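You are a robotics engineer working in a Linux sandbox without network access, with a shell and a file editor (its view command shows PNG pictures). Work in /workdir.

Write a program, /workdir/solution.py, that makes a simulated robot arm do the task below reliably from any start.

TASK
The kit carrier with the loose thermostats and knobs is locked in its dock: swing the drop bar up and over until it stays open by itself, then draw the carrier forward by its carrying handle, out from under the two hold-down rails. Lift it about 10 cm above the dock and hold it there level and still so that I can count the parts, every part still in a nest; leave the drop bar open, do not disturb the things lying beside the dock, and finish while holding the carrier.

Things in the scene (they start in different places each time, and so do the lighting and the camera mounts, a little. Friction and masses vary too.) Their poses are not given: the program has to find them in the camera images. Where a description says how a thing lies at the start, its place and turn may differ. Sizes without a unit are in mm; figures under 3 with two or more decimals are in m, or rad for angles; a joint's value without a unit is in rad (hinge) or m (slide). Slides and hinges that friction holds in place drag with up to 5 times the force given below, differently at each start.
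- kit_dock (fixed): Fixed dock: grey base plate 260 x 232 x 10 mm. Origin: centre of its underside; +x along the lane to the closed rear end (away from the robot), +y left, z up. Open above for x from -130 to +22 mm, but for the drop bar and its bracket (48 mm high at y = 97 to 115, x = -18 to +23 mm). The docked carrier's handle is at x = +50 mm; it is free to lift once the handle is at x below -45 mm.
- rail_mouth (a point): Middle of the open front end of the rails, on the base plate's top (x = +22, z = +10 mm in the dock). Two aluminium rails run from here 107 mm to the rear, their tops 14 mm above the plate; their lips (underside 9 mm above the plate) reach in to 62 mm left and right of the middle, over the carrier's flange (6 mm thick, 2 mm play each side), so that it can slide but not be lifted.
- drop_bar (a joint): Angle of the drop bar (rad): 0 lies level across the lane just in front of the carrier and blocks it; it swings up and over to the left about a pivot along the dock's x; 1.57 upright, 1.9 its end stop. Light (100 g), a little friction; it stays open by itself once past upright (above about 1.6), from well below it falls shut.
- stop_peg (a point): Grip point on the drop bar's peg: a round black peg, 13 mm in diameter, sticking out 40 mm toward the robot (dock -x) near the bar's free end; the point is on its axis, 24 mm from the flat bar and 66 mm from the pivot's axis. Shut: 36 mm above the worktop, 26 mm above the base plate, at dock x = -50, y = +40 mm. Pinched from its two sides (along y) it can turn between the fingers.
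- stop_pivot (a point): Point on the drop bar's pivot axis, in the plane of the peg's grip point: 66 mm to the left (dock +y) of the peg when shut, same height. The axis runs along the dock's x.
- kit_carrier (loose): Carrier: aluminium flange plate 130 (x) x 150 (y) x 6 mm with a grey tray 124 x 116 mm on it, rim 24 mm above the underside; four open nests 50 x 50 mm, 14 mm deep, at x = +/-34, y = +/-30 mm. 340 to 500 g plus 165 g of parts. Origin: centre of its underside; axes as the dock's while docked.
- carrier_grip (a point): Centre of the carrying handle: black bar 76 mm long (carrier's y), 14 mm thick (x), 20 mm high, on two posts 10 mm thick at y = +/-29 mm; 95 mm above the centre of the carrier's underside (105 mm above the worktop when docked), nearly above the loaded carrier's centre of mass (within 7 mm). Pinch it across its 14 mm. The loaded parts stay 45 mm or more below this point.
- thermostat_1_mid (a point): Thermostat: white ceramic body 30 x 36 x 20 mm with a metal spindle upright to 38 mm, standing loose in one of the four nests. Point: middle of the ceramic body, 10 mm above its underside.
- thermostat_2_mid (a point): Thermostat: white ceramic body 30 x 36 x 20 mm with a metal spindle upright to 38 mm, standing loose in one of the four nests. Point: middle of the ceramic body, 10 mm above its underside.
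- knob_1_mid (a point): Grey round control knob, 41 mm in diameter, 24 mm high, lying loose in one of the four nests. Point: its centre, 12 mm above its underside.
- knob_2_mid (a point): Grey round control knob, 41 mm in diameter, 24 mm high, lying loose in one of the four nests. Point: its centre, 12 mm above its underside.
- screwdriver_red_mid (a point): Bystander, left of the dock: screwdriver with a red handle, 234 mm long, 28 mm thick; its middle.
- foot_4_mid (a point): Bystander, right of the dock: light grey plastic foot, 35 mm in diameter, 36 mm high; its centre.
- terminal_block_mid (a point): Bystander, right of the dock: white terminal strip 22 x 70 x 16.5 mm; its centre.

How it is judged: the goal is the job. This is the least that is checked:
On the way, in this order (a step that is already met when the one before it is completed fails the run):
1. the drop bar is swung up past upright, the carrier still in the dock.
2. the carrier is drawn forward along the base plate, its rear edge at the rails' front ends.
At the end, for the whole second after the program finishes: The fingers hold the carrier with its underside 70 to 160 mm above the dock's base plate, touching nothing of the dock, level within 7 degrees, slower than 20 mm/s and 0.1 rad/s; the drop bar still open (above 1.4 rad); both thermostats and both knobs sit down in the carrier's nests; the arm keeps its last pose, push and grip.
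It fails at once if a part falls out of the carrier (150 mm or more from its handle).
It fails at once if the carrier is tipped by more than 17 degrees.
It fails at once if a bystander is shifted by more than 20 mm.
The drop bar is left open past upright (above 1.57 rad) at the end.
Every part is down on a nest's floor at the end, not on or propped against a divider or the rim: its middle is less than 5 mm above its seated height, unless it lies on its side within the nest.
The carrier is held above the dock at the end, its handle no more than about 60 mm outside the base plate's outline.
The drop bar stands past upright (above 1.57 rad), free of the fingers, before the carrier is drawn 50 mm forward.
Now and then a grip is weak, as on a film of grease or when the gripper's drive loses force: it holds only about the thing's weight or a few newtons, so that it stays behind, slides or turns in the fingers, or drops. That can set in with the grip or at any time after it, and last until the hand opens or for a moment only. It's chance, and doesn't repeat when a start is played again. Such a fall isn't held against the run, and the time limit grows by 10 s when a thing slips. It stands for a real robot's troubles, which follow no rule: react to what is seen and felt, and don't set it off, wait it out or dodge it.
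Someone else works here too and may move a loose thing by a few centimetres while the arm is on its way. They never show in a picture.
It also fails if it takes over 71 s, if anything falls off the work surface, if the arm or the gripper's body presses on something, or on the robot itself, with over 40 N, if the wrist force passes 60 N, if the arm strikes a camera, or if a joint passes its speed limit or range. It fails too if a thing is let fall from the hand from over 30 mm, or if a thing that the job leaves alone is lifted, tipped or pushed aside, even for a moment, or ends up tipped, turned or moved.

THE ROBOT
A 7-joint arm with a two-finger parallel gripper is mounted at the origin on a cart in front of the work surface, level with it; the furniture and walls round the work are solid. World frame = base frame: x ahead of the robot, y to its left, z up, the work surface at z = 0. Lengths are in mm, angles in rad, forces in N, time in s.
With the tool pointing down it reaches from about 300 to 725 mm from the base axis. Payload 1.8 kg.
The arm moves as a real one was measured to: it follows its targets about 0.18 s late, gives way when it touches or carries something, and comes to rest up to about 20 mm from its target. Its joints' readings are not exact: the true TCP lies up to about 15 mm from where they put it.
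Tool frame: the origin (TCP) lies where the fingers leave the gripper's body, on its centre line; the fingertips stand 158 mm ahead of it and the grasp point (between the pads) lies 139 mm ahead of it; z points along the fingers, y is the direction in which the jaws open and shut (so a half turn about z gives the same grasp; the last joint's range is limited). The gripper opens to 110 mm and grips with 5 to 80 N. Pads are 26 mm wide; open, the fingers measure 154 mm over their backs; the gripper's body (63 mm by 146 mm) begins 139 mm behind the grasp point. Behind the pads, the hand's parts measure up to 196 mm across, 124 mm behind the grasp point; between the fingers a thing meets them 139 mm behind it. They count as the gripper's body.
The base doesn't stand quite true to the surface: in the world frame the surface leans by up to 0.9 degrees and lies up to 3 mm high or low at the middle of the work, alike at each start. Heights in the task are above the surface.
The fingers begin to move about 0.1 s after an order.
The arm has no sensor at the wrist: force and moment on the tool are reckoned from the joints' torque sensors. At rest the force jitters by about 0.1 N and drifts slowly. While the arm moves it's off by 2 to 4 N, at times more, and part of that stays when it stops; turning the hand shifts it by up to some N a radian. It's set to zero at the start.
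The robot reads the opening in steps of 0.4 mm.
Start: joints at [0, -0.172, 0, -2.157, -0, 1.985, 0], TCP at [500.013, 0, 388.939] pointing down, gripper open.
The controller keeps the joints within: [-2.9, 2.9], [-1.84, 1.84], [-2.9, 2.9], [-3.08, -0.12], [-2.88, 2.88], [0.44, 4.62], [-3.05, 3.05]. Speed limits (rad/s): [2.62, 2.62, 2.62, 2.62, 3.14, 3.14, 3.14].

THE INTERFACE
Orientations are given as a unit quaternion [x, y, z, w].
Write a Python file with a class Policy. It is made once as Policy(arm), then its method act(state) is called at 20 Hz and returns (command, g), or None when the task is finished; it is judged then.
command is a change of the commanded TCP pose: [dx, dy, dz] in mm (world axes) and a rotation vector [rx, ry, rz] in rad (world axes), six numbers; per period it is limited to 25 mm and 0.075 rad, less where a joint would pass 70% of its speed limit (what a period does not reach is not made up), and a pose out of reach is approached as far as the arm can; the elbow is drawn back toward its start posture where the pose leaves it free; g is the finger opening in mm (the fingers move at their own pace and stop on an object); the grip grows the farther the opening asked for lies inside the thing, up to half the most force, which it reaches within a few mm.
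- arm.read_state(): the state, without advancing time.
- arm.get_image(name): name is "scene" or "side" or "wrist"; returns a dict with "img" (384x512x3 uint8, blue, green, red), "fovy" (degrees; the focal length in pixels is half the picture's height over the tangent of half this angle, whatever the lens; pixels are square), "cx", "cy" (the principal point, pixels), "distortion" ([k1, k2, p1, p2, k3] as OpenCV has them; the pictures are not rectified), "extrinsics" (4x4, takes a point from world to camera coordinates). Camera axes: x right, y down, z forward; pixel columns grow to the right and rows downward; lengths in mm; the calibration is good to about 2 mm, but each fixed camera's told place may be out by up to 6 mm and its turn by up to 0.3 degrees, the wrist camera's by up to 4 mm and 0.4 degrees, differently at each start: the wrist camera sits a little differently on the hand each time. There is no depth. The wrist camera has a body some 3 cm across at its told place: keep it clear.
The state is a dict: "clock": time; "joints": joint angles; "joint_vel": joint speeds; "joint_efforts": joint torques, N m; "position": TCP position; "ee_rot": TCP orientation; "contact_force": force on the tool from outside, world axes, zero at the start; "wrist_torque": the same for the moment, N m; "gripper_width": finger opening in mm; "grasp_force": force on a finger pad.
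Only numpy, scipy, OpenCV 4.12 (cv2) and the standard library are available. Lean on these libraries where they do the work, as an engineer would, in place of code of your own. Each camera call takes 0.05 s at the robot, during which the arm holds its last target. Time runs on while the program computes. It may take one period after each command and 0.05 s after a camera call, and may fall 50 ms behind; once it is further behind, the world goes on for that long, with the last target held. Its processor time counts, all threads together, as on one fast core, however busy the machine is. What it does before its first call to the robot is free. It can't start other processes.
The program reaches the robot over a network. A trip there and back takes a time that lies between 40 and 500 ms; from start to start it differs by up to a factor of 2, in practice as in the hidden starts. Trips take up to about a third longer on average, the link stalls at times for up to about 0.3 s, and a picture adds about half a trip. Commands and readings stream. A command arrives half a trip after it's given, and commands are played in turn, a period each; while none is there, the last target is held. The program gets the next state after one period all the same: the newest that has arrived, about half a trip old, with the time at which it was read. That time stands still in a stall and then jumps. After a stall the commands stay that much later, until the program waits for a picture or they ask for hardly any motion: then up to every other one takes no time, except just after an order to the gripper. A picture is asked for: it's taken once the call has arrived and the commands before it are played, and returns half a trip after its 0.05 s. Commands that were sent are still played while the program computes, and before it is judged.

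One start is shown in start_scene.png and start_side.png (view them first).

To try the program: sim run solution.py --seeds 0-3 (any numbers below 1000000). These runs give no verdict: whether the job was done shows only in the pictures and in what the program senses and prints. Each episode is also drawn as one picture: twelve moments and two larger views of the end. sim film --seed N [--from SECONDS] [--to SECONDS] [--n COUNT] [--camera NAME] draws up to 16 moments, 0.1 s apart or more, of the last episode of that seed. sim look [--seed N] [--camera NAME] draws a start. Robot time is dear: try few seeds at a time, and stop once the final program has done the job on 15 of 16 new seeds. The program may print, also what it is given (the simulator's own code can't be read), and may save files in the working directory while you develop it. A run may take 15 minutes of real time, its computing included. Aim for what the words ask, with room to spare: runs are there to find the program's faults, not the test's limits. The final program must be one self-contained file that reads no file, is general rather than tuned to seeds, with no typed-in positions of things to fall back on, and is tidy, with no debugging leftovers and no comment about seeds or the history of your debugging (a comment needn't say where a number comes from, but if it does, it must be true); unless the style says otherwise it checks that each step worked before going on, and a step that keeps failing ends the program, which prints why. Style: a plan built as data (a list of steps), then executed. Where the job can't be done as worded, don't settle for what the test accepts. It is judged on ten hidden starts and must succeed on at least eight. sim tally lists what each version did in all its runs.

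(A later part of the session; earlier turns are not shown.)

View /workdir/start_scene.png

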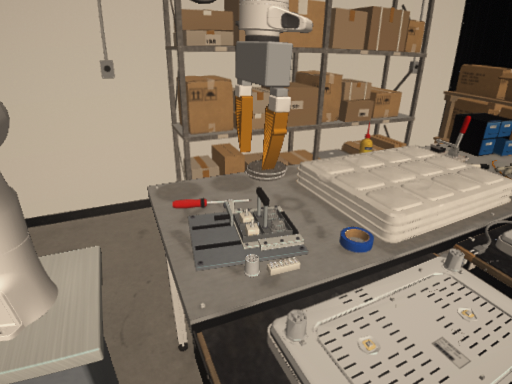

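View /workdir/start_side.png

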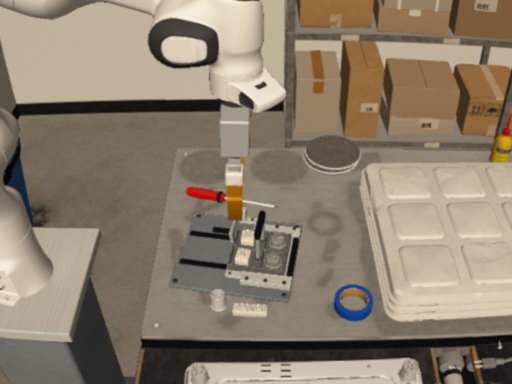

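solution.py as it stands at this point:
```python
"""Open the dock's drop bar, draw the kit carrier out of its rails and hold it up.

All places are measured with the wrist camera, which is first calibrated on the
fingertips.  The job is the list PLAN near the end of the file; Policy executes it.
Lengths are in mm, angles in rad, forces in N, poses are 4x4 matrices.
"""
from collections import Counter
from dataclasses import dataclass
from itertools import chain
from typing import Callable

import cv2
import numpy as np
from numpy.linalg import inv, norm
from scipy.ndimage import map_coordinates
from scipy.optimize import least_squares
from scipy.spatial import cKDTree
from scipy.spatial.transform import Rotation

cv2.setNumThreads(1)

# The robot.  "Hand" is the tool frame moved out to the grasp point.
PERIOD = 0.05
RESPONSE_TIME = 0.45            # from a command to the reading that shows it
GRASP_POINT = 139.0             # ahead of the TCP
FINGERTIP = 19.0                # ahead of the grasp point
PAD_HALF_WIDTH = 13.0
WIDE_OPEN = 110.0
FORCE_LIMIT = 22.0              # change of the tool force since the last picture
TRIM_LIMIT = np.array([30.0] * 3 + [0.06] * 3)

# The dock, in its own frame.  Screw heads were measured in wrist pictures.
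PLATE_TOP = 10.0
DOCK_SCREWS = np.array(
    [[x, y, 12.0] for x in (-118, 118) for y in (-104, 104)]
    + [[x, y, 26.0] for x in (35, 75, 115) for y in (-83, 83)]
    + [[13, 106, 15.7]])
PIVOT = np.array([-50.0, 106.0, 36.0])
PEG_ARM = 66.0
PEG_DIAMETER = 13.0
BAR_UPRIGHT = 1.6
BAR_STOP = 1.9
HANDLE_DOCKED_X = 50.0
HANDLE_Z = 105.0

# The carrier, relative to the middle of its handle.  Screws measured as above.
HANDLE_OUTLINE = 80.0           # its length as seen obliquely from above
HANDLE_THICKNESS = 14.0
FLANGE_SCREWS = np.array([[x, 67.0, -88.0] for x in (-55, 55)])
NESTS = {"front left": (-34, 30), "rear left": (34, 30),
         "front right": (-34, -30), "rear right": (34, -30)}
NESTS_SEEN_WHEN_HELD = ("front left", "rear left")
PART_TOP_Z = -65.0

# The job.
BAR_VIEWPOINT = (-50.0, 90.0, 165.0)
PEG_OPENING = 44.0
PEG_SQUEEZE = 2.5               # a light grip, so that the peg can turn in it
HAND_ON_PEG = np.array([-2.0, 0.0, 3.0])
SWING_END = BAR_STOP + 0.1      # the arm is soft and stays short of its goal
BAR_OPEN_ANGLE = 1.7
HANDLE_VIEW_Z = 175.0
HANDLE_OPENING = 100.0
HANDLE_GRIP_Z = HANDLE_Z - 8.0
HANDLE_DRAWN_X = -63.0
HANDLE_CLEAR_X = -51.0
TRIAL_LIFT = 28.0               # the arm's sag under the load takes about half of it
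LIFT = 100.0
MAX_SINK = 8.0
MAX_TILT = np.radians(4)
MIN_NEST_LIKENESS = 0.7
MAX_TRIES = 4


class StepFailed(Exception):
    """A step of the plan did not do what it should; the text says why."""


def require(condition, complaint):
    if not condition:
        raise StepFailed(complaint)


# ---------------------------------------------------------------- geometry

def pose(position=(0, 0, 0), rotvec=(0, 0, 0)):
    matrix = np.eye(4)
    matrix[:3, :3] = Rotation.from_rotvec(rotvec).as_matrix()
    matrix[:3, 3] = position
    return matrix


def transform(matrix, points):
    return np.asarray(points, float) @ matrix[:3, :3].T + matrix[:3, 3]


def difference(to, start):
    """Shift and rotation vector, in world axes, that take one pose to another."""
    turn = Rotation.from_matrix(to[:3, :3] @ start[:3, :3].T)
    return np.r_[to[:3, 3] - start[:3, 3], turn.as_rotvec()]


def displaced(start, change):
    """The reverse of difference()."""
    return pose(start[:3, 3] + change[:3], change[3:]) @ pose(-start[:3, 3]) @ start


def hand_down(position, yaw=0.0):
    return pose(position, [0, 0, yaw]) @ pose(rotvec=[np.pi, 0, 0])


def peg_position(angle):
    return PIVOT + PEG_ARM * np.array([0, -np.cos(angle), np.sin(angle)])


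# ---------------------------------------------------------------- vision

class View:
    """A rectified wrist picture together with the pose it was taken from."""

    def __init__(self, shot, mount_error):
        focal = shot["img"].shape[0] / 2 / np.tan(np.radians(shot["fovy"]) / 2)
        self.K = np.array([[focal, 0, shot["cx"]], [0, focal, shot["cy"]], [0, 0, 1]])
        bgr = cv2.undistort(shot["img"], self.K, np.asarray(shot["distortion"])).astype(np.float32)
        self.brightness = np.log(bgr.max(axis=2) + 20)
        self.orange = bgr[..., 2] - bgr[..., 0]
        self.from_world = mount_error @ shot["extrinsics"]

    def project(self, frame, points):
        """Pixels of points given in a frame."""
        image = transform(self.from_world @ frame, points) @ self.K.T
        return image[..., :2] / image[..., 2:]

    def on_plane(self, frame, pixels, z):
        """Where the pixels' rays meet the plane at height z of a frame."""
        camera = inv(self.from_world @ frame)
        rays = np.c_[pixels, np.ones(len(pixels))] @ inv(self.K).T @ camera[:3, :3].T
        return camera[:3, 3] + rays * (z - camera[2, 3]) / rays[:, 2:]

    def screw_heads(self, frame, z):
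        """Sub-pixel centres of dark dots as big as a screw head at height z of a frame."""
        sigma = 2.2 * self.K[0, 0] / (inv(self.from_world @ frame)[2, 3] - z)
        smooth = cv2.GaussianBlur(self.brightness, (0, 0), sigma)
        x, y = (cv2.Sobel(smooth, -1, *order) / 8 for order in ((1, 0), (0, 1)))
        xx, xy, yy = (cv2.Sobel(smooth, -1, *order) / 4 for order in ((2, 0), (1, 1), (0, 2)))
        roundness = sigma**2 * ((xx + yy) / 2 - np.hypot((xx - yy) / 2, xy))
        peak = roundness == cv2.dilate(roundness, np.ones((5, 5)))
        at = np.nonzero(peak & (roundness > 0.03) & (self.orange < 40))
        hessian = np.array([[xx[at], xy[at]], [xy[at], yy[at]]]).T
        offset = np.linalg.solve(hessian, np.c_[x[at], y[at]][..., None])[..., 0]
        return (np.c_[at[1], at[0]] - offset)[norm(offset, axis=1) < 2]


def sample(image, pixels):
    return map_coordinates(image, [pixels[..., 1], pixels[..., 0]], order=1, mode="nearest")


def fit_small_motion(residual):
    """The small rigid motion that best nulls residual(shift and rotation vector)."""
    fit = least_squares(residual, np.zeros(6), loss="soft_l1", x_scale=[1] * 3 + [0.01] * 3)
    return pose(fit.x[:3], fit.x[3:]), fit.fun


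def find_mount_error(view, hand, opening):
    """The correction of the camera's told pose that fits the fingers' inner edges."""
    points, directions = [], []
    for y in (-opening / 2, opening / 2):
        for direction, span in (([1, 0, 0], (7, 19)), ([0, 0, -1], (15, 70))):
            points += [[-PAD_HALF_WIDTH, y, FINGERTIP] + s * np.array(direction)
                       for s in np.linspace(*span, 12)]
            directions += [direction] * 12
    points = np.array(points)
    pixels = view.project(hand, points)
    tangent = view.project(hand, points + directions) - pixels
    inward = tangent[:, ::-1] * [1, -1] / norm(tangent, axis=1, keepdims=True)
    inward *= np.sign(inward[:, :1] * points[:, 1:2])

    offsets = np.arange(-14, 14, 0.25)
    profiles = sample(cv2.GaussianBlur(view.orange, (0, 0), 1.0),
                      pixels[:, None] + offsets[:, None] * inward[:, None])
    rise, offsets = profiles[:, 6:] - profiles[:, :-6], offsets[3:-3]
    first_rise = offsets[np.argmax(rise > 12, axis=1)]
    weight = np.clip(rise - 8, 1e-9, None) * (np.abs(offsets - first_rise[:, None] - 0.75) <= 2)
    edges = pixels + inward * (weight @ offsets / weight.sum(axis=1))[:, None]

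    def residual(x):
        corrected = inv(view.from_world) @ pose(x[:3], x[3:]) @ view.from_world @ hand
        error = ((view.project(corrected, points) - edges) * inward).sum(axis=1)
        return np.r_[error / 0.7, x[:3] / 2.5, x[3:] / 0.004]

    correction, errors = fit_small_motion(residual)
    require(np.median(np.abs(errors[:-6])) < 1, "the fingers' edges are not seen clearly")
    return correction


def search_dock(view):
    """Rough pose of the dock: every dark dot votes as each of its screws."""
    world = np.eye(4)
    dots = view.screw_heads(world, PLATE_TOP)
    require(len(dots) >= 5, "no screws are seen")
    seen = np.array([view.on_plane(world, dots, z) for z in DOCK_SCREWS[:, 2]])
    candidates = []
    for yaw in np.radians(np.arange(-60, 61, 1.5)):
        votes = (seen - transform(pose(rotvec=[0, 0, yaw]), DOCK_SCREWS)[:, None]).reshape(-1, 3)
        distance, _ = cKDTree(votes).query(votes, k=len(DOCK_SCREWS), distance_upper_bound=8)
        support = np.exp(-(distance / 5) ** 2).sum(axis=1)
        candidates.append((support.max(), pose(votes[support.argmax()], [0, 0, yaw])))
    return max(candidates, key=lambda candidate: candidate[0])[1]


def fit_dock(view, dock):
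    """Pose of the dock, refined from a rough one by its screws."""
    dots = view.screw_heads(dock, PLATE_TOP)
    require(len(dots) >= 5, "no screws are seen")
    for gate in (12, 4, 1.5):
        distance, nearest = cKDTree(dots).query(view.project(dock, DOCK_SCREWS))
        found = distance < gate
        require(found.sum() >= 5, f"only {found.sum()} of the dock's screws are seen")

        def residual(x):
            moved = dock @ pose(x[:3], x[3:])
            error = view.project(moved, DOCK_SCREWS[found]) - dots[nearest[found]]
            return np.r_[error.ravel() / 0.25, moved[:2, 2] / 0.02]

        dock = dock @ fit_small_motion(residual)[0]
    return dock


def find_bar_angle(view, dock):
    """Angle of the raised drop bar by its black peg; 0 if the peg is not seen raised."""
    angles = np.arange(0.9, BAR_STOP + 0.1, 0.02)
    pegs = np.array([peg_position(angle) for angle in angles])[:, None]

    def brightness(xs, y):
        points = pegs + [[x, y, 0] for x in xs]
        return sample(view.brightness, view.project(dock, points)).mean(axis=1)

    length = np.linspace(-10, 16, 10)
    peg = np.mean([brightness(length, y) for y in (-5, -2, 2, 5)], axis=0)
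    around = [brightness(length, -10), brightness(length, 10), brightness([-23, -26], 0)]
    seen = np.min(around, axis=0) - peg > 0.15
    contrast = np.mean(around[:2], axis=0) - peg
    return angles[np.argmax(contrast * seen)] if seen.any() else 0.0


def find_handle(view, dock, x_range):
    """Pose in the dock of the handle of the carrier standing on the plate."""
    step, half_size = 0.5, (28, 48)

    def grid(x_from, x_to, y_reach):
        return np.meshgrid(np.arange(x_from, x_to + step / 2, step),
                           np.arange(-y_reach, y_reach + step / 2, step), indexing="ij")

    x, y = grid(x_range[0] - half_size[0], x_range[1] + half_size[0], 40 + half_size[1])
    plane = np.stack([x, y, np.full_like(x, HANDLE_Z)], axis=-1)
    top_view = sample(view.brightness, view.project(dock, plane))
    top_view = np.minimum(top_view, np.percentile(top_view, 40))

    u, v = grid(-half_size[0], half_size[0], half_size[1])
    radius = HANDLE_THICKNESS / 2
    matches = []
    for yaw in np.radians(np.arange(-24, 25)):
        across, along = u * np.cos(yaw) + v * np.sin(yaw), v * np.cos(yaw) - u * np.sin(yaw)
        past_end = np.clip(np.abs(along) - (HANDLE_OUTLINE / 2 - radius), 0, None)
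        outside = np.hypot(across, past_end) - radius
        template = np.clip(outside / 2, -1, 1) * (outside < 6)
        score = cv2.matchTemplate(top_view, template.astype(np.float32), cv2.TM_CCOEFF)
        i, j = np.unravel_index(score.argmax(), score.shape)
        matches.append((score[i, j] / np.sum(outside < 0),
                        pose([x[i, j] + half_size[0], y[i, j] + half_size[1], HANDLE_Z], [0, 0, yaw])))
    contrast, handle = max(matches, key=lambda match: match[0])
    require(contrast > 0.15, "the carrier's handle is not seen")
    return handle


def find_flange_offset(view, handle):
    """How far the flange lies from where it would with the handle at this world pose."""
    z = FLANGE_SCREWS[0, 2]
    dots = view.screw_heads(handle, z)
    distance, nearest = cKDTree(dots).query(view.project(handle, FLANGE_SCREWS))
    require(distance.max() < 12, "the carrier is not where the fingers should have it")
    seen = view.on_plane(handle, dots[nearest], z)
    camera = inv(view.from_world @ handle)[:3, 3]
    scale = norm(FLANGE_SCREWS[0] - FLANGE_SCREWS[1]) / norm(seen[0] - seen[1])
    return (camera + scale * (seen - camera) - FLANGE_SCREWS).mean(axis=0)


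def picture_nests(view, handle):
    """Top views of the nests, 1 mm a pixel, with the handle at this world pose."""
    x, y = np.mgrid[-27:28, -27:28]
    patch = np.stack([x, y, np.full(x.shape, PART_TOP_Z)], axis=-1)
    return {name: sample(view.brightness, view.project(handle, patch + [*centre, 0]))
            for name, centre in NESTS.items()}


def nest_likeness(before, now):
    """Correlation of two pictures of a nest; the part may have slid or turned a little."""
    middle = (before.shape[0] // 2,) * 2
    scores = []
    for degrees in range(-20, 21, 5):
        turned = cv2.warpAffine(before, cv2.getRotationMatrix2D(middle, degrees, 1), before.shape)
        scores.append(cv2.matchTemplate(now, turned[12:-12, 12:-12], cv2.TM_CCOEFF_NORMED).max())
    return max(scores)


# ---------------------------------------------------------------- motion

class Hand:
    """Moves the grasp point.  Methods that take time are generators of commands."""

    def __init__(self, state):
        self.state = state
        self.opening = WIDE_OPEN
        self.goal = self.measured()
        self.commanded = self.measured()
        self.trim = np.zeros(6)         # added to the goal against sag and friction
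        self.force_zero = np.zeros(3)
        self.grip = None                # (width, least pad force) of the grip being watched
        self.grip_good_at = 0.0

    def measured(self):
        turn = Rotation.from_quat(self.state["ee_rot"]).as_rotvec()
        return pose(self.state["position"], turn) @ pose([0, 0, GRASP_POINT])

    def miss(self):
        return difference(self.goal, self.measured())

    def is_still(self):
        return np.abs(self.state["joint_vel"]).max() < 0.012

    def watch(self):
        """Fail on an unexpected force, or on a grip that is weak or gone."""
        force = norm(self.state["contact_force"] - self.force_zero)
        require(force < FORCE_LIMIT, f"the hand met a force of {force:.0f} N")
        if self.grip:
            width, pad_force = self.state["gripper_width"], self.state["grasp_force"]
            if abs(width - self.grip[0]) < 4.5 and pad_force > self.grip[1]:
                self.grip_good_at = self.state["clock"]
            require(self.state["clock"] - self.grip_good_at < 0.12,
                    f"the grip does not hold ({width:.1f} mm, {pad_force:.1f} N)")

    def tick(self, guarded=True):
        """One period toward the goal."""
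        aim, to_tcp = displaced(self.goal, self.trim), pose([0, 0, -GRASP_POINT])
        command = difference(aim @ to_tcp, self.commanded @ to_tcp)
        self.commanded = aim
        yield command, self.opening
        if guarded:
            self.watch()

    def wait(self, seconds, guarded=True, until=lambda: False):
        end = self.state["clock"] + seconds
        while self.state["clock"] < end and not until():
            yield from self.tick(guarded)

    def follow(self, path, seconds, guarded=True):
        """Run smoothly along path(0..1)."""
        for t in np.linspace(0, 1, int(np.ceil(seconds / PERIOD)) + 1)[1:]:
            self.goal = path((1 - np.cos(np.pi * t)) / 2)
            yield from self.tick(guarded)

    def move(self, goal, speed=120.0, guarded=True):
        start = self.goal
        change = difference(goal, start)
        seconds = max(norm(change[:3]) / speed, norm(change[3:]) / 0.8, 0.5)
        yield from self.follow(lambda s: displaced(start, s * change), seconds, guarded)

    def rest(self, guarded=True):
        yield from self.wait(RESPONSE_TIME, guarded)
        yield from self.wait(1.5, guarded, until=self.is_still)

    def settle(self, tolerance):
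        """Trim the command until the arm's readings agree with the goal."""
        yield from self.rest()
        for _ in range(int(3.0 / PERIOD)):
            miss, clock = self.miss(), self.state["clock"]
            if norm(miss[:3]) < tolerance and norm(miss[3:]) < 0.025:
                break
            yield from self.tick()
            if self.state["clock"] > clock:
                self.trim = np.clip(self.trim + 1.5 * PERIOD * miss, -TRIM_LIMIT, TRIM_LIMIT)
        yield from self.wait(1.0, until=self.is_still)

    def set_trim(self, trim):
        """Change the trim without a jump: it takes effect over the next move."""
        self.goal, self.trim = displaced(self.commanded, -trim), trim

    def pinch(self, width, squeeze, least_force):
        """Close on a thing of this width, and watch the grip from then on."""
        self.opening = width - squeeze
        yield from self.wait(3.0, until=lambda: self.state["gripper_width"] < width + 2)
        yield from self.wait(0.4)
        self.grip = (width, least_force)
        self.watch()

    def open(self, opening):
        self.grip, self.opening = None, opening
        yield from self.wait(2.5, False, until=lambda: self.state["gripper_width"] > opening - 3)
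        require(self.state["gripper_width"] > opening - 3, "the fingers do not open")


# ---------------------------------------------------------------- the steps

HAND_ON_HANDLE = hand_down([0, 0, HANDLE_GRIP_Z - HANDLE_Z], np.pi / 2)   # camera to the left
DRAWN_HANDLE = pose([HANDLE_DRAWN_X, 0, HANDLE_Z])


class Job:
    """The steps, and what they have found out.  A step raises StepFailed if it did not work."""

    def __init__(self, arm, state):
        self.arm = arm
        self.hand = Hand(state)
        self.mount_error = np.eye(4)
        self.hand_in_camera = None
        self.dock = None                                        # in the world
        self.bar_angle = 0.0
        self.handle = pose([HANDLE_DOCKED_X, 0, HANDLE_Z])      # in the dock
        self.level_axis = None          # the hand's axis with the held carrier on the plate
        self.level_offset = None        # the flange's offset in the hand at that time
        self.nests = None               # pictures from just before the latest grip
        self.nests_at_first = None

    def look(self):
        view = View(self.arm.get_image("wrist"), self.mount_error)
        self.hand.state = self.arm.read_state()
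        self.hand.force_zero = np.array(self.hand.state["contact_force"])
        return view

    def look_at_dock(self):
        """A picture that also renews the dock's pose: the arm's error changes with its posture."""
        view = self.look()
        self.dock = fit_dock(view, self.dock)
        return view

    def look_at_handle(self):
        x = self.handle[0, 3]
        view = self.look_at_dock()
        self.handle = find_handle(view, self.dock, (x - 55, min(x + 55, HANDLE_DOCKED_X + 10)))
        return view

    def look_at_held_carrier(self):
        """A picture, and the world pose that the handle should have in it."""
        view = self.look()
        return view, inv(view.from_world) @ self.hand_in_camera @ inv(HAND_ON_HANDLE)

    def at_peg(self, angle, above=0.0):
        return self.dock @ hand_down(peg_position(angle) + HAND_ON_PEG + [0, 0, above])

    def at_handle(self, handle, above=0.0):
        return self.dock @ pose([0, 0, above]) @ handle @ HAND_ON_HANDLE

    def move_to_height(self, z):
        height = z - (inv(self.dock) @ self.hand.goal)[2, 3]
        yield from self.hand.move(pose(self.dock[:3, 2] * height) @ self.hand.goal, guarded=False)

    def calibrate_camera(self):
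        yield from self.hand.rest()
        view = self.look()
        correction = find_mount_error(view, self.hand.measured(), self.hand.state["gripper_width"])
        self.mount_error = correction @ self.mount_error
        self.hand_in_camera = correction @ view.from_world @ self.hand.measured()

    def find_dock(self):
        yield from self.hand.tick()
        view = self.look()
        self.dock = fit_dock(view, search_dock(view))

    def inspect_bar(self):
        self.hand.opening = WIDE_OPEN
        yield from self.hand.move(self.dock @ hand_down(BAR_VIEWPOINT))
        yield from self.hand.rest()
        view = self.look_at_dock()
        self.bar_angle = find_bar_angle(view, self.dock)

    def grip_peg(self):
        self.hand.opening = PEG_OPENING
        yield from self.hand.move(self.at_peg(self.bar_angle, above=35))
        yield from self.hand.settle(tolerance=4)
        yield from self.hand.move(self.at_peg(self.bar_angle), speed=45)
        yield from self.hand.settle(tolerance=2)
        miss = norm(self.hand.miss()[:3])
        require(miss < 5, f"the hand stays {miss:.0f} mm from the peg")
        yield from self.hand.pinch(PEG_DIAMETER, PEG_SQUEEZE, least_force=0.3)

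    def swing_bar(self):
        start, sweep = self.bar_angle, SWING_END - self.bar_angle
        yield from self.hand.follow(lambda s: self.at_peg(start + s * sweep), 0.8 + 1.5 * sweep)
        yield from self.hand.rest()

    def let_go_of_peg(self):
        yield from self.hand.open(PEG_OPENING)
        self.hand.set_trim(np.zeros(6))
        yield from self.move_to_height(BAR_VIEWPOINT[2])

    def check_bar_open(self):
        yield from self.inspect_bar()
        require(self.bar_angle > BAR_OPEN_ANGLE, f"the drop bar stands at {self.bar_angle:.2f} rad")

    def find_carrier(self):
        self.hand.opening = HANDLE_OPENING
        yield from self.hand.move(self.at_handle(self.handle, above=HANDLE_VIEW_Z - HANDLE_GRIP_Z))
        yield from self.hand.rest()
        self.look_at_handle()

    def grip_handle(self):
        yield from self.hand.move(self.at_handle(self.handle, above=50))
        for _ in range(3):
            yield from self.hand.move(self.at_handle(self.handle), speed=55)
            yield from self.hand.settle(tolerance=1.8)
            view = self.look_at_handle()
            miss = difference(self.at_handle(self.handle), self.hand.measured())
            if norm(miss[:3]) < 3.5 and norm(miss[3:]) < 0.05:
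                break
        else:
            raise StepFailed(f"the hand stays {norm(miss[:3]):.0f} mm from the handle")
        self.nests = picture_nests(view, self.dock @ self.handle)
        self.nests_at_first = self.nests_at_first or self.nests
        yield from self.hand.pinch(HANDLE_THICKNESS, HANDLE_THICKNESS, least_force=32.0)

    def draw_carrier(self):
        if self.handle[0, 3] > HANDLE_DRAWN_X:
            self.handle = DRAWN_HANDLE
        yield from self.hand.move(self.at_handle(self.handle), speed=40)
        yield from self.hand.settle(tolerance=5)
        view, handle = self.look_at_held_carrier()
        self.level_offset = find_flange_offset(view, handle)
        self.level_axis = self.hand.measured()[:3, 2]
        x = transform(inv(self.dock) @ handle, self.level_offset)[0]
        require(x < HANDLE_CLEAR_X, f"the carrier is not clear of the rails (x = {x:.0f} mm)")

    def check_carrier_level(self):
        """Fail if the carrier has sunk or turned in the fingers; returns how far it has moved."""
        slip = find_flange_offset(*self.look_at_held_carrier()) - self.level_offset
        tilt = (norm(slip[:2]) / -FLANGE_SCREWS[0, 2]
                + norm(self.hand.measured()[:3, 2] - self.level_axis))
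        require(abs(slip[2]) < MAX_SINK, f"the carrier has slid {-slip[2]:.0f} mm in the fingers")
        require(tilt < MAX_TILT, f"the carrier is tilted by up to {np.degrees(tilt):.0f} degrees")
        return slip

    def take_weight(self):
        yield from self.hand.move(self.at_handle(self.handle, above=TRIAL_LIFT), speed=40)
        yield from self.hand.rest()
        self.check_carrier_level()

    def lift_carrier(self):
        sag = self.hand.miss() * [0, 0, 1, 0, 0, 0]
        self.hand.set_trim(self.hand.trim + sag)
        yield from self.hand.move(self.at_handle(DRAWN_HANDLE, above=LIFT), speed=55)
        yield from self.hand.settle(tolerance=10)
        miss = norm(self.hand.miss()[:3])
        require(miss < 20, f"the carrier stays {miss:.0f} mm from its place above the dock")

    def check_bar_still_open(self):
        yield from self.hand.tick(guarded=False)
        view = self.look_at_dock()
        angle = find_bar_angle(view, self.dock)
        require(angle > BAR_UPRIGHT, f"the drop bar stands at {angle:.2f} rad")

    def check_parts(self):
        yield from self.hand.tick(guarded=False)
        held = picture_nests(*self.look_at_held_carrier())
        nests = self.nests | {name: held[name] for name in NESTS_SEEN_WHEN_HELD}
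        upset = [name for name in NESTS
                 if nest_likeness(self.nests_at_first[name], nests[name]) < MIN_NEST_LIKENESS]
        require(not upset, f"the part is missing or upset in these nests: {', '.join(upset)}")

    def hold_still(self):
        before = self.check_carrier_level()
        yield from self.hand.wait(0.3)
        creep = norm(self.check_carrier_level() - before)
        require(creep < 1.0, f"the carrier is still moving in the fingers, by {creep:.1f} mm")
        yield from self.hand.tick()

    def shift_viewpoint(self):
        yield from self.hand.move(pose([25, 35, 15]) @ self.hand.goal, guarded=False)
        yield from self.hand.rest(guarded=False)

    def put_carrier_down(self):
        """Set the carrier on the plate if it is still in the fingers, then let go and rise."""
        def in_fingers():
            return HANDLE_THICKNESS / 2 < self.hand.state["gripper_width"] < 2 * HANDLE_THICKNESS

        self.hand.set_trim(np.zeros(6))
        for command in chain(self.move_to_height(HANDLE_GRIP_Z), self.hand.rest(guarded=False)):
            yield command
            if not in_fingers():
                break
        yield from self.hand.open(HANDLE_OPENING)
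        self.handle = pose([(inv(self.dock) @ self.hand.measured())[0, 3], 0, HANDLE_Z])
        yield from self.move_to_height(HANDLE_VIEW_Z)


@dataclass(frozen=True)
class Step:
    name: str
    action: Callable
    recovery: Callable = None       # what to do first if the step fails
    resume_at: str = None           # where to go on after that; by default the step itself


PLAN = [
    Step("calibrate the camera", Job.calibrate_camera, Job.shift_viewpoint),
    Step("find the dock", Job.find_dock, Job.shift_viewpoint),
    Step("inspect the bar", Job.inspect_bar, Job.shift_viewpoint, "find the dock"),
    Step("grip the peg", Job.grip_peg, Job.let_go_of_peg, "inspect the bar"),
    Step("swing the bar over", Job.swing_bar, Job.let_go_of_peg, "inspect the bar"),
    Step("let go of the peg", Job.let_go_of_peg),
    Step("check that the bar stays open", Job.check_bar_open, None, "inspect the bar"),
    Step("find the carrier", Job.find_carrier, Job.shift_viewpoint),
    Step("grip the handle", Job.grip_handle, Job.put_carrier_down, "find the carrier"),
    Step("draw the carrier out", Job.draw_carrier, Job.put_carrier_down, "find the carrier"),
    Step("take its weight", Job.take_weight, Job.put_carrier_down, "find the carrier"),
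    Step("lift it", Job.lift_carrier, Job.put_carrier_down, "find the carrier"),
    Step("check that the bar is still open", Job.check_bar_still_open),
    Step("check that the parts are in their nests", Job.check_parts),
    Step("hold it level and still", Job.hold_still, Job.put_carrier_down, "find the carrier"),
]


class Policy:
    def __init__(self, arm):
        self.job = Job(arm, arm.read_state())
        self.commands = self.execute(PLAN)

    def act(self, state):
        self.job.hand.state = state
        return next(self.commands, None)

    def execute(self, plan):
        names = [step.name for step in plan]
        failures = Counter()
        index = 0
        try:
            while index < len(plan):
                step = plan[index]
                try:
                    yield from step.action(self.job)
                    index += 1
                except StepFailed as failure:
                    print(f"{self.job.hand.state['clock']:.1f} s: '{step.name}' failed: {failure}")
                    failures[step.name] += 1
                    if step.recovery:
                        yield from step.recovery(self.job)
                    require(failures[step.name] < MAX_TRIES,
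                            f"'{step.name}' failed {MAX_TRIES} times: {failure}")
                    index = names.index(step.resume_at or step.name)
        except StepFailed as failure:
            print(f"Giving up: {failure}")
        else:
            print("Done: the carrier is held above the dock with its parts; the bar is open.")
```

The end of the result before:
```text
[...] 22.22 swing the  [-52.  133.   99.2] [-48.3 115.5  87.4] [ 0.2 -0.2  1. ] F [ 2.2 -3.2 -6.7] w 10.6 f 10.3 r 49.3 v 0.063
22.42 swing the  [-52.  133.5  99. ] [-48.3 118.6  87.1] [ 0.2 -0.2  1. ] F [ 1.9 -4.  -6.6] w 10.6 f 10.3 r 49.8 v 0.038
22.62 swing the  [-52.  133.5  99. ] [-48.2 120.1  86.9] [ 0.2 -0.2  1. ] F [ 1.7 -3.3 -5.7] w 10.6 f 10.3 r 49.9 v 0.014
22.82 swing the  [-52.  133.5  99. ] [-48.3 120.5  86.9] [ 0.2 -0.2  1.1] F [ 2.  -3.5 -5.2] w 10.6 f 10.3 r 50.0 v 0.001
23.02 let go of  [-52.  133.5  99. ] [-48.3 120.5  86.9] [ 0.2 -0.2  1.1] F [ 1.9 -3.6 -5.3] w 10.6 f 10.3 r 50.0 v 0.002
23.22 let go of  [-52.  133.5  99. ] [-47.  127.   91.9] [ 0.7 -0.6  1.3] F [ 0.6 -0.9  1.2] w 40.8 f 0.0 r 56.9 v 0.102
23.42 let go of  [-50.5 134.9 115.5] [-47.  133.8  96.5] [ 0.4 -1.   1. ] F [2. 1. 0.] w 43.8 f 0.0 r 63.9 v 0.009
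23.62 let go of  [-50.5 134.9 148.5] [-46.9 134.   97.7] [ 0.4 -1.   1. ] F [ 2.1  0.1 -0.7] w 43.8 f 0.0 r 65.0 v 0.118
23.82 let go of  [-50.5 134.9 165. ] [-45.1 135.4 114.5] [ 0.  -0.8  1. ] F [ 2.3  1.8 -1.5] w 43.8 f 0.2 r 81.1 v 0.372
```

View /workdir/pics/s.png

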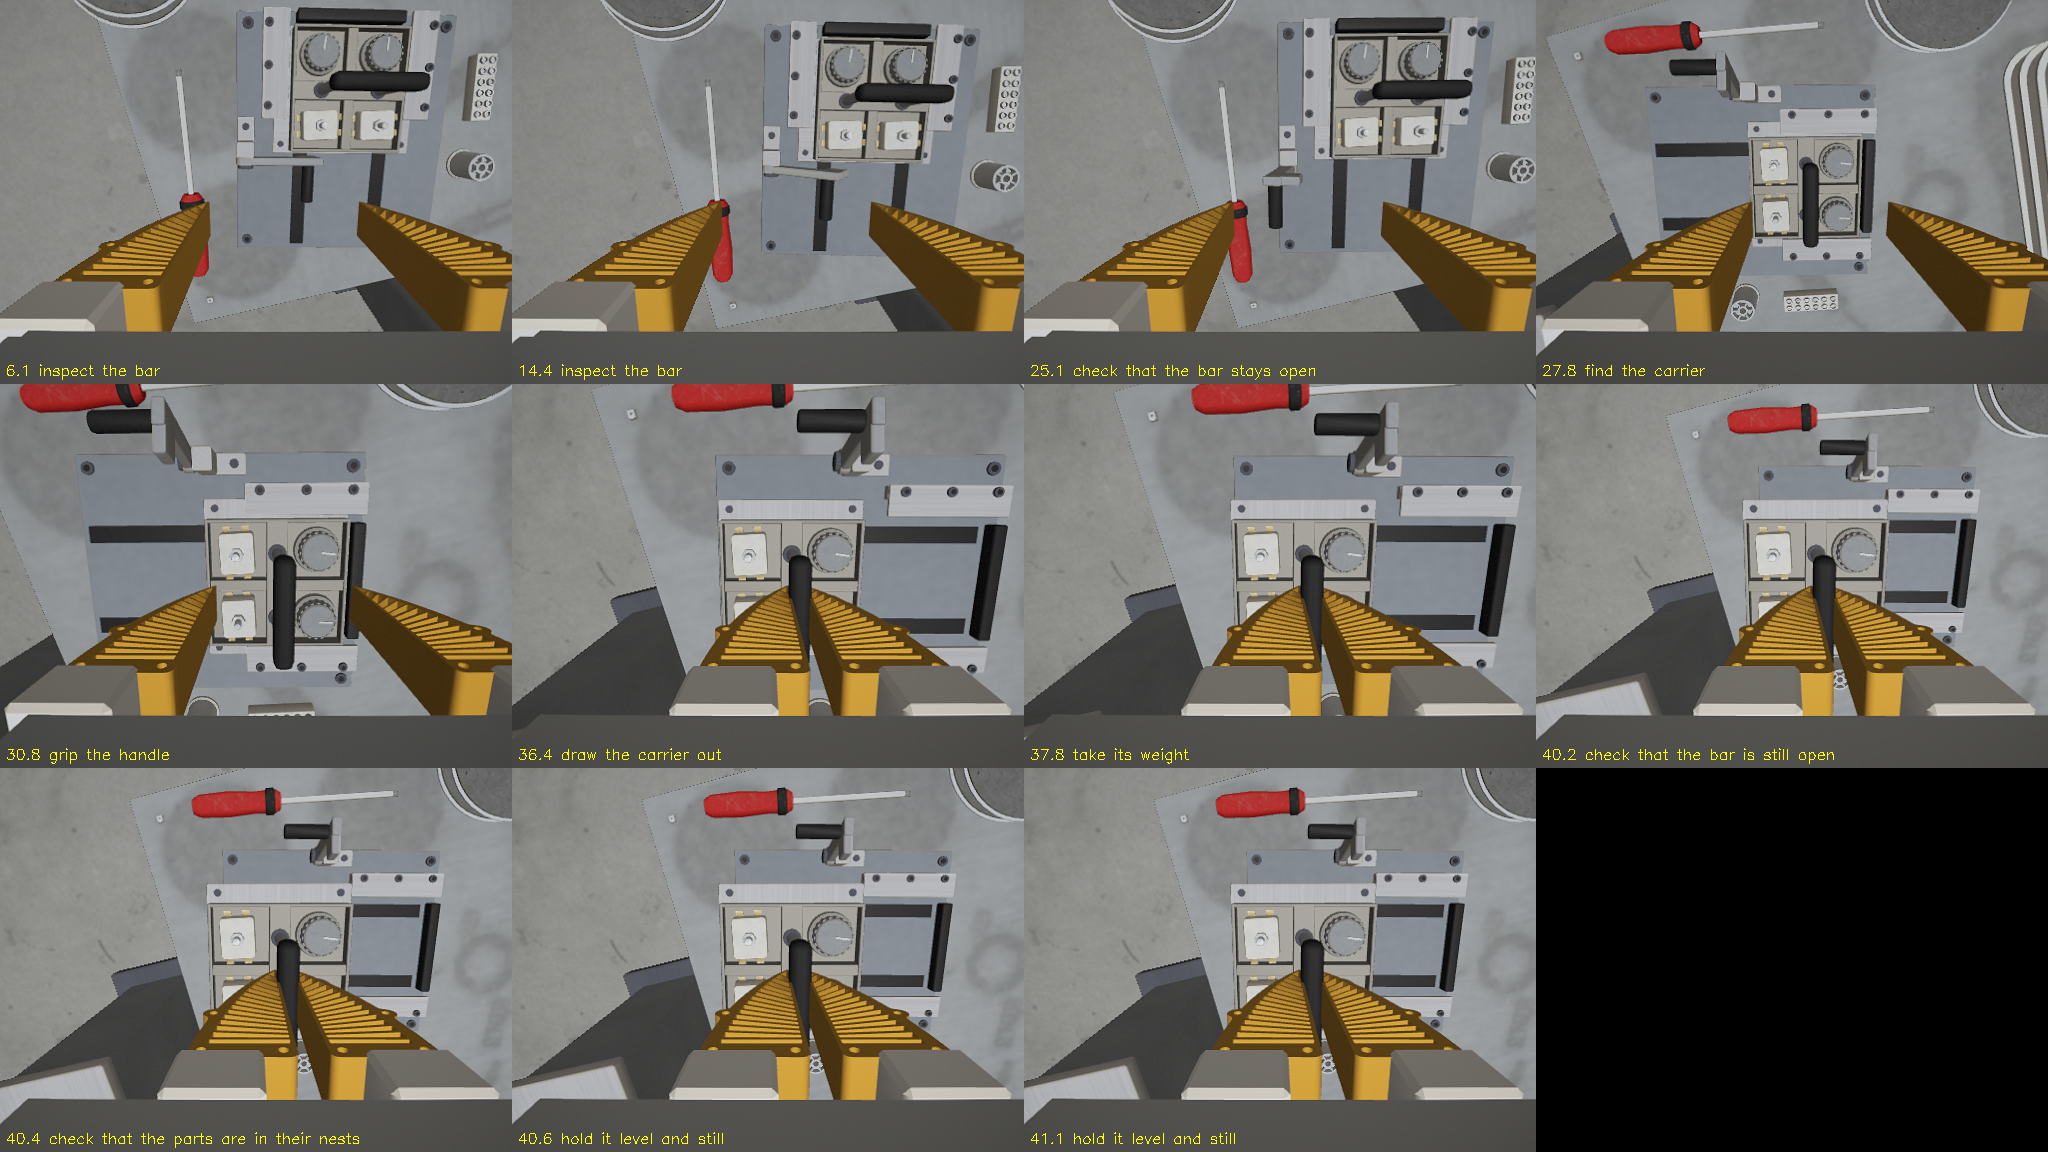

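```bash
cd /workdir; python3 - <<'E'
s=open('solution.py').read()
def rep(a,b):
    global s
    assert s.count(a)==1,a
    s=s.replace(a,b)
rep('''        angle = find_bar_angle(view, self.dock)
        require(angle > BAR_UPRIGHT, f"the drop bar stands at {angle:.2f} rad")
''','''        self.bar_angle = find_bar_angle(view, self.dock)
        require(self.bar_angle > BAR_UPRIGHT, f"the bar stands at {self.bar_angle:.2f} rad")
''')
rep('f"the drop bar stands at {self.bar_angle:.2f} rad"','f"the bar stands at {self.bar_angle:.2f} rad"')
rep('''    def shift_viewpoint(self):''','''    def summary(self):
        hand = inv(self.dock) @ self.hand.measured()
        return (f"the carrier is held {hand[2, 3] - HANDLE_GRIP_Z:.0f} mm above the plate "
                f"and the bar stands at {self.bar_angle:.2f} rad")

    # Recoveries.

    def shift_viewpoint(self):''')
rep('''    def calibrate_camera(self):''','''    # Steps.

    def calibrate_camera(self):''')
rep('print("Done: the carrier is held above the dock with its parts; the bar is open.")','print(f"Done: {self.job.summary()}.")')
rep("MAX_TRIES = 4","MAX_CREEP = 1.0                 # between two pictures of the held carrier\nMAX_TRIES = 4")
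rep("creep < 1.0","creep < MAX_CREEP")
rep("MAX_SINK = 8.0","MAX_SINK = 8.0                  # of the carrier in the fingers")
rep("PEG_DIAMETER, PEG_SQUEEZE, least_force=0.3)","PEG_DIAMETER, PEG_SQUEEZE, PEG_LEAST_FORCE)")
rep("HANDLE_THICKNESS, HANDLE_THICKNESS, least_force=32.0)","HANDLE_THICKNESS, HANDLE_SQUEEZE, HANDLE_LEAST_FORCE)")
rep("HAND_ON_PEG =","PEG_LEAST_FORCE = 0.3\nHAND_ON_PEG =")
rep("HANDLE_GRIP_Z = ","HANDLE_SQUEEZE = 14.0           # the full grip, 40 N\nHANDLE_LEAST_FORCE = 32.0\nHANDLE_GRIP_Z = ")
rep("# ---------------------------------------------------------------- the steps","# ---------------------------------------------------------------- the job")
rep("@dataclass(frozen=True)","# ---------------------------------------------------------------- the plan\n\n@dataclass(frozen=True)")
open('solution.py','w').write(s)
E
awk 'length>100' solution.py; sed -n '1,85p;250,600p' solution.py
```

```text
                        pose([x[i, j] + half_size[0], y[i, j] + half_size[1], HANDLE_Z], [0, 0, yaw])))
"""Open the dock's drop bar, draw the kit carrier out of its rails and hold it up.

All places are measured with the wrist camera, which is first calibrated on the
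fingertips.  The job is the list PLAN near the end of the file; Policy executes it.
Lengths are in mm, angles in rad, forces in N, poses are 4x4 matrices.
"""
from collections import Counter
from dataclasses import dataclass
from itertools import chain
from typing import Callable

import cv2
import numpy as np
from numpy.linalg import inv, norm
from scipy.ndimage import map_coordinates
from scipy.optimize import least_squares
from scipy.spatial import cKDTree
from scipy.spatial.transform import Rotation

cv2.setNumThreads(1)

# The robot.  "Hand" is the tool frame moved out to the grasp point.
PERIOD = 0.05
RESPONSE_TIME = 0.45            # from a command to the reading that shows it
GRASP_POINT = 139.0             # ahead of the TCP
FINGERTIP = 19.0                # ahead of the grasp point
PAD_HALF_WIDTH = 13.0
WIDE_OPEN = 110.0
FORCE_LIMIT = 22.0              # change of the tool force since the last picture
TRIM_LIMIT = np.array([30.0] * 3 + [0.06] * 3)

# The dock, in its own frame.  Screw heads were measured in wrist pictures.
PLATE_TOP = 10.0
DOCK_SCREWS = np.array(
    [[x, y, 12.0] for x in (-118, 118) for y in (-104, 104)]
    + [[x, y, 26.0] for x in (35, 75, 115) for y in (-83, 83)]
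    + [[13, 106, 15.7]])
PIVOT = np.array([-50.0, 106.0, 36.0])
PEG_ARM = 66.0
PEG_DIAMETER = 13.0
BAR_UPRIGHT = 1.6
BAR_STOP = 1.9
HANDLE_DOCKED_X = 50.0
HANDLE_Z = 105.0

# The carrier, relative to the middle of its handle.  Screws measured as above.
HANDLE_OUTLINE = 80.0           # its length as seen obliquely from above
HANDLE_THICKNESS = 14.0
FLANGE_SCREWS = np.array([[x, 67.0, -88.0] for x in (-55, 55)])
NESTS = {"front left": (-34, 30), "rear left": (34, 30),
         "front right": (-34, -30), "rear right": (34, -30)}
NESTS_SEEN_WHEN_HELD = ("front left", "rear left")
PART_TOP_Z = -65.0

# The job.
BAR_VIEWPOINT = (-50.0, 90.0, 165.0)
PEG_OPENING = 44.0
PEG_SQUEEZE = 2.5               # a light grip, so that the peg can turn in it
PEG_LEAST_FORCE = 0.3
HAND_ON_PEG = np.array([-2.0, 0.0, 3.0])
SWING_END = BAR_STOP + 0.1      # the arm is soft and stays short of its goal
BAR_OPEN_ANGLE = 1.7
HANDLE_VIEW_Z = 175.0
HANDLE_OPENING = 100.0
HANDLE_SQUEEZE = 14.0           # the full grip, 40 N
HANDLE_LEAST_FORCE = 32.0
HANDLE_GRIP_Z = HANDLE_Z - 8.0
HANDLE_DRAWN_X = -63.0
HANDLE_CLEAR_X = -51.0
TRIAL_LIFT = 28.0               # the arm's sag under the load takes about half of it
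LIFT = 100.0
MAX_SINK = 8.0                  # of the carrier in the fingers
MAX_TILT = np.radians(4)
MIN_NEST_LIKENESS = 0.7
MAX_CREEP = 1.0                 # between two pictures of the held carrier
MAX_TRIES = 4


class StepFailed(Exception):
    """A step of the plan did not do what it should; the text says why."""


def require(condition, complaint):
    if not condition:
        raise StepFailed(complaint)
def find_handle(view, dock, x_range):
    """Pose in the dock of the handle of the carrier standing on the plate."""
    step, half_size = 0.5, (28, 48)

    def grid(x_from, x_to, y_reach):
        return np.meshgrid(np.arange(x_from, x_to + step / 2, step),
                           np.arange(-y_reach, y_reach + step / 2, step), indexing="ij")

    x, y = grid(x_range[0] - half_size[0], x_range[1] + half_size[0], 40 + half_size[1])
    plane = np.stack([x, y, np.full_like(x, HANDLE_Z)], axis=-1)
    top_view = sample(view.brightness, view.project(dock, plane))
    top_view = np.minimum(top_view, np.percentile(top_view, 40))

    u, v = grid(-half_size[0], half_size[0], half_size[1])
    radius = HANDLE_THICKNESS / 2
    matches = []
    for yaw in np.radians(np.arange(-24, 25)):
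        across, along = u * np.cos(yaw) + v * np.sin(yaw), v * np.cos(yaw) - u * np.sin(yaw)
        past_end = np.clip(np.abs(along) - (HANDLE_OUTLINE / 2 - radius), 0, None)
        outside = np.hypot(across, past_end) - radius
        template = np.clip(outside / 2, -1, 1) * (outside < 6)
        score = cv2.matchTemplate(top_view, template.astype(np.float32), cv2.TM_CCOEFF)
        i, j = np.unravel_index(score.argmax(), score.shape)
        matches.append((score[i, j] / np.sum(outside < 0),
                        pose([x[i, j] + half_size[0], y[i, j] + half_size[1], HANDLE_Z], [0, 0, yaw])))
    contrast, handle = max(matches, key=lambda match: match[0])
    require(contrast > 0.15, "the carrier's handle is not seen")
    return handle


def find_flange_offset(view, handle):
    """How far the flange lies from where it would with the handle at this world pose."""
    z = FLANGE_SCREWS[0, 2]
    dots = view.screw_heads(handle, z)
    distance, nearest = cKDTree(dots).query(view.project(handle, FLANGE_SCREWS))
    require(distance.max() < 12, "the carrier is not where the fingers should have it")
    seen = view.on_plane(handle, dots[nearest], z)
    camera = inv(view.from_world @ handle)[:3, 3]
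    scale = norm(FLANGE_SCREWS[0] - FLANGE_SCREWS[1]) / norm(seen[0] - seen[1])
    return (camera + scale * (seen - camera) - FLANGE_SCREWS).mean(axis=0)


def picture_nests(view, handle):
    """Top views of the nests, 1 mm a pixel, with the handle at this world pose."""
    x, y = np.mgrid[-27:28, -27:28]
    patch = np.stack([x, y, np.full(x.shape, PART_TOP_Z)], axis=-1)
    return {name: sample(view.brightness, view.project(handle, patch + [*centre, 0]))
            for name, centre in NESTS.items()}


def nest_likeness(before, now):
    """Correlation of two pictures of a nest; the part may have slid or turned a little."""
    middle = (before.shape[0] // 2,) * 2
    scores = []
    for degrees in range(-20, 21, 5):
        turned = cv2.warpAffine(before, cv2.getRotationMatrix2D(middle, degrees, 1), before.shape)
        scores.append(cv2.matchTemplate(now, turned[12:-12, 12:-12], cv2.TM_CCOEFF_NORMED).max())
    return max(scores)


# ---------------------------------------------------------------- motion

class Hand:
    """Moves the grasp point.  Methods that take time are generators of commands."""

    def __init__(self, state):
        self.state = state
        self.opening = WIDE_OPEN
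        self.goal = self.measured()
        self.commanded = self.measured()
        self.trim = np.zeros(6)         # added to the goal against sag and friction
        self.force_zero = np.zeros(3)
        self.grip = None                # (width, least pad force) of the grip being watched
        self.grip_good_at = 0.0

    def measured(self):
        turn = Rotation.from_quat(self.state["ee_rot"]).as_rotvec()
        return pose(self.state["position"], turn) @ pose([0, 0, GRASP_POINT])

    def miss(self):
        return difference(self.goal, self.measured())

    def is_still(self):
        return np.abs(self.state["joint_vel"]).max() < 0.012

    def watch(self):
        """Fail on an unexpected force, or on a grip that is weak or gone."""
        force = norm(self.state["contact_force"] - self.force_zero)
        require(force < FORCE_LIMIT, f"the hand met a force of {force:.0f} N")
        if self.grip:
            width, pad_force = self.state["gripper_width"], self.state["grasp_force"]
            if abs(width - self.grip[0]) < 4.5 and pad_force > self.grip[1]:
                self.grip_good_at = self.state["clock"]
            require(self.state["clock"] - self.grip_good_at < 0.12,
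                    f"the grip does not hold ({width:.1f} mm, {pad_force:.1f} N)")

    def tick(self, guarded=True):
        """One period toward the goal."""
        aim, to_tcp = displaced(self.goal, self.trim), pose([0, 0, -GRASP_POINT])
        command = difference(aim @ to_tcp, self.commanded @ to_tcp)
        self.commanded = aim
        yield command, self.opening
        if guarded:
            self.watch()

    def wait(self, seconds, guarded=True, until=lambda: False):
        end = self.state["clock"] + seconds
        while self.state["clock"] < end and not until():
            yield from self.tick(guarded)

    def follow(self, path, seconds, guarded=True):
        """Run smoothly along path(0..1)."""
        for t in np.linspace(0, 1, int(np.ceil(seconds / PERIOD)) + 1)[1:]:
            self.goal = path((1 - np.cos(np.pi * t)) / 2)
            yield from self.tick(guarded)

    def move(self, goal, speed=120.0, guarded=True):
        start = self.goal
        change = difference(goal, start)
        seconds = max(norm(change[:3]) / speed, norm(change[3:]) / 0.8, 0.5)
        yield from self.follow(lambda s: displaced(start, s * change), seconds, guarded)

    def rest(self, guarded=True):
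        yield from self.wait(RESPONSE_TIME, guarded)
        yield from self.wait(1.5, guarded, until=self.is_still)

    def settle(self, tolerance):
        """Trim the command until the arm's readings agree with the goal."""
        yield from self.rest()
        for _ in range(int(3.0 / PERIOD)):
            miss, clock = self.miss(), self.state["clock"]
            if norm(miss[:3]) < tolerance and norm(miss[3:]) < 0.025:
                break
            yield from self.tick()
            if self.state["clock"] > clock:
                self.trim = np.clip(self.trim + 1.5 * PERIOD * miss, -TRIM_LIMIT, TRIM_LIMIT)
        yield from self.wait(1.0, until=self.is_still)

    def set_trim(self, trim):
        """Change the trim without a jump: it takes effect over the next move."""
        self.goal, self.trim = displaced(self.commanded, -trim), trim

    def pinch(self, width, squeeze, least_force):
        """Close on a thing of this width, and watch the grip from then on."""
        self.opening = width - squeeze
        yield from self.wait(3.0, until=lambda: self.state["gripper_width"] < width + 2)
        yield from self.wait(0.4)
        self.grip = (width, least_force)
        self.watch()

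    def open(self, opening):
        self.grip, self.opening = None, opening
        yield from self.wait(2.5, False, until=lambda: self.state["gripper_width"] > opening - 3)
        require(self.state["gripper_width"] > opening - 3, "the fingers do not open")


# ---------------------------------------------------------------- the job

HAND_ON_HANDLE = hand_down([0, 0, HANDLE_GRIP_Z - HANDLE_Z], np.pi / 2)   # camera to the left
DRAWN_HANDLE = pose([HANDLE_DRAWN_X, 0, HANDLE_Z])


class Job:
    """The steps, and what they have found out.  A step raises StepFailed if it did not work."""

    def __init__(self, arm, state):
        self.arm = arm
        self.hand = Hand(state)
        self.mount_error = np.eye(4)
        self.hand_in_camera = None
        self.dock = None                                        # in the world
        self.bar_angle = 0.0
        self.handle = pose([HANDLE_DOCKED_X, 0, HANDLE_Z])      # in the dock
        self.level_axis = None          # the hand's axis with the held carrier on the plate
        self.level_offset = None        # the flange's offset in the hand at that time
        self.nests = None               # pictures from just before the latest grip
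        self.nests_at_first = None

    def look(self):
        view = View(self.arm.get_image("wrist"), self.mount_error)
        self.hand.state = self.arm.read_state()
        self.hand.force_zero = np.array(self.hand.state["contact_force"])
        return view

    def look_at_dock(self):
        """A picture that also renews the dock's pose: the arm's error changes with its posture."""
        view = self.look()
        self.dock = fit_dock(view, self.dock)
        return view

    def look_at_handle(self):
        x = self.handle[0, 3]
        view = self.look_at_dock()
        self.handle = find_handle(view, self.dock, (x - 55, min(x + 55, HANDLE_DOCKED_X + 10)))
        return view

    def look_at_held_carrier(self):
        """A picture, and the world pose that the handle should have in it."""
        view = self.look()
        return view, inv(view.from_world) @ self.hand_in_camera @ inv(HAND_ON_HANDLE)

    def at_peg(self, angle, above=0.0):
        return self.dock @ hand_down(peg_position(angle) + HAND_ON_PEG + [0, 0, above])

    def at_handle(self, handle, above=0.0):
        return self.dock @ pose([0, 0, above]) @ handle @ HAND_ON_HANDLE

    def move_to_height(self, z):
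        height = z - (inv(self.dock) @ self.hand.goal)[2, 3]
        yield from self.hand.move(pose(self.dock[:3, 2] * height) @ self.hand.goal, guarded=False)

    # Steps.

    def calibrate_camera(self):
        yield from self.hand.rest()
        view = self.look()
        correction = find_mount_error(view, self.hand.measured(), self.hand.state["gripper_width"])
        self.mount_error = correction @ self.mount_error
        self.hand_in_camera = correction @ view.from_world @ self.hand.measured()

    def find_dock(self):
        yield from self.hand.tick()
        view = self.look()
        self.dock = fit_dock(view, search_dock(view))

    def inspect_bar(self):
        self.hand.opening = WIDE_OPEN
        yield from self.hand.move(self.dock @ hand_down(BAR_VIEWPOINT))
        yield from self.hand.rest()
        view = self.look_at_dock()
        self.bar_angle = find_bar_angle(view, self.dock)

    def grip_peg(self):
        self.hand.opening = PEG_OPENING
        yield from self.hand.move(self.at_peg(self.bar_angle, above=35))
        yield from self.hand.settle(tolerance=4)
        yield from self.hand.move(self.at_peg(self.bar_angle), speed=45)
        yield from self.hand.settle(tolerance=2)
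        miss = norm(self.hand.miss()[:3])
        require(miss < 5, f"the hand stays {miss:.0f} mm from the peg")
        yield from self.hand.pinch(PEG_DIAMETER, PEG_SQUEEZE, PEG_LEAST_FORCE)

    def swing_bar(self):
        start, sweep = self.bar_angle, SWING_END - self.bar_angle
        yield from self.hand.follow(lambda s: self.at_peg(start + s * sweep), 0.8 + 1.5 * sweep)
        yield from self.hand.rest()

    def let_go_of_peg(self):
        yield from self.hand.open(PEG_OPENING)
        self.hand.set_trim(np.zeros(6))
        yield from self.move_to_height(BAR_VIEWPOINT[2])

    def check_bar_open(self):
        yield from self.inspect_bar()
        require(self.bar_angle > BAR_OPEN_ANGLE, f"the bar stands at {self.bar_angle:.2f} rad")

    def find_carrier(self):
        self.hand.opening = HANDLE_OPENING
        yield from self.hand.move(self.at_handle(self.handle, above=HANDLE_VIEW_Z - HANDLE_GRIP_Z))
        yield from self.hand.rest()
        self.look_at_handle()

    def grip_handle(self):
        yield from self.hand.move(self.at_handle(self.handle, above=50))
        for _ in range(3):
            yield from self.hand.move(self.at_handle(self.handle), speed=55)
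            yield from self.hand.settle(tolerance=1.8)
            view = self.look_at_handle()
            miss = difference(self.at_handle(self.handle), self.hand.measured())
            if norm(miss[:3]) < 3.5 and norm(miss[3:]) < 0.05:
                break
        else:
            raise StepFailed(f"the hand stays {norm(miss[:3]):.0f} mm from the handle")
        self.nests = picture_nests(view, self.dock @ self.handle)
        self.nests_at_first = self.nests_at_first or self.nests
        yield from self.hand.pinch(HANDLE_THICKNESS, HANDLE_SQUEEZE, HANDLE_LEAST_FORCE)

    def draw_carrier(self):
        if self.handle[0, 3] > HANDLE_DRAWN_X:
            self.handle = DRAWN_HANDLE
        yield from self.hand.move(self.at_handle(self.handle), speed=40)
        yield from self.hand.settle(tolerance=5)
        view, handle = self.look_at_held_carrier()
        self.level_offset = find_flange_offset(view, handle)
        self.level_axis = self.hand.measured()[:3, 2]
        x = transform(inv(self.dock) @ handle, self.level_offset)[0]
        require(x < HANDLE_CLEAR_X, f"the carrier is not clear of the rails (x = {x:.0f} mm)")

    def check_carrier_level(self):
        """Fail if the carrier has sunk or turned in the fingers; returns how far it has moved."""
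        slip = find_flange_offset(*self.look_at_held_carrier()) - self.level_offset
        tilt = (norm(slip[:2]) / -FLANGE_SCREWS[0, 2]
                + norm(self.hand.measured()[:3, 2] - self.level_axis))
        require(abs(slip[2]) < MAX_SINK, f"the carrier has slid {-slip[2]:.0f} mm in the fingers")
        require(tilt < MAX_TILT, f"the carrier is tilted by up to {np.degrees(tilt):.0f} degrees")
        return slip

    def take_weight(self):
        yield from self.hand.move(self.at_handle(self.handle, above=TRIAL_LIFT), speed=40)
        yield from self.hand.rest()
        self.check_carrier_level()

    def lift_carrier(self):
        sag = self.hand.miss() * [0, 0, 1, 0, 0, 0]
        self.hand.set_trim(self.hand.trim + sag)
        yield from self.hand.move(self.at_handle(DRAWN_HANDLE, above=LIFT), speed=55)
        yield from self.hand.settle(tolerance=10)
        miss = norm(self.hand.miss()[:3])
        require(miss < 20, f"the carrier stays {miss:.0f} mm from its place above the dock")

    def check_bar_still_open(self):
        yield from self.hand.tick(guarded=False)
        view = self.look_at_dock()
        self.bar_angle = find_bar_angle(view, self.dock)
        require(self.bar_angle > BAR_UPRIGHT, f"the bar stands at {self.bar_angle:.2f} rad")

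    def check_parts(self):
        yield from self.hand.tick(guarded=False)
        held = picture_nests(*self.look_at_held_carrier())
        nests = self.nests | {name: held[name] for name in NESTS_SEEN_WHEN_HELD}
        upset = [name for name in NESTS
                 if nest_likeness(self.nests_at_first[name], nests[name]) < MIN_NEST_LIKENESS]
        require(not upset, f"the part is missing or upset in these nests: {', '.join(upset)}")

    def hold_still(self):
        before = self.check_carrier_level()
        yield from self.hand.wait(0.3)
        creep = norm(self.check_carrier_level() - before)
        require(creep < MAX_CREEP, f"the carrier is still moving in the fingers, by {creep:.1f} mm")
        yield from self.hand.tick()

    def summary(self):
        hand = inv(self.dock) @ self.hand.measured()
        return (f"the carrier is held {hand[2, 3] - HANDLE_GRIP_Z:.0f} mm above the plate "
                f"and the bar stands at {self.bar_angle:.2f} rad")

    # Recoveries.

    def shift_viewpoint(self):
        yield from self.hand.move(pose([25, 35, 15]) @ self.hand.goal, guarded=False)
        yield from self.hand.rest(guarded=False)

    def put_carrier_down(self):
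        """Set the carrier on the plate if it is still in the fingers, then let go and rise."""
        def in_fingers():
            return HANDLE_THICKNESS / 2 < self.hand.state["gripper_width"] < 2 * HANDLE_THICKNESS

        self.hand.set_trim(np.zeros(6))
        for command in chain(self.move_to_height(HANDLE_GRIP_Z), self.hand.rest(guarded=False)):
            yield command
            if not in_fingers():
```

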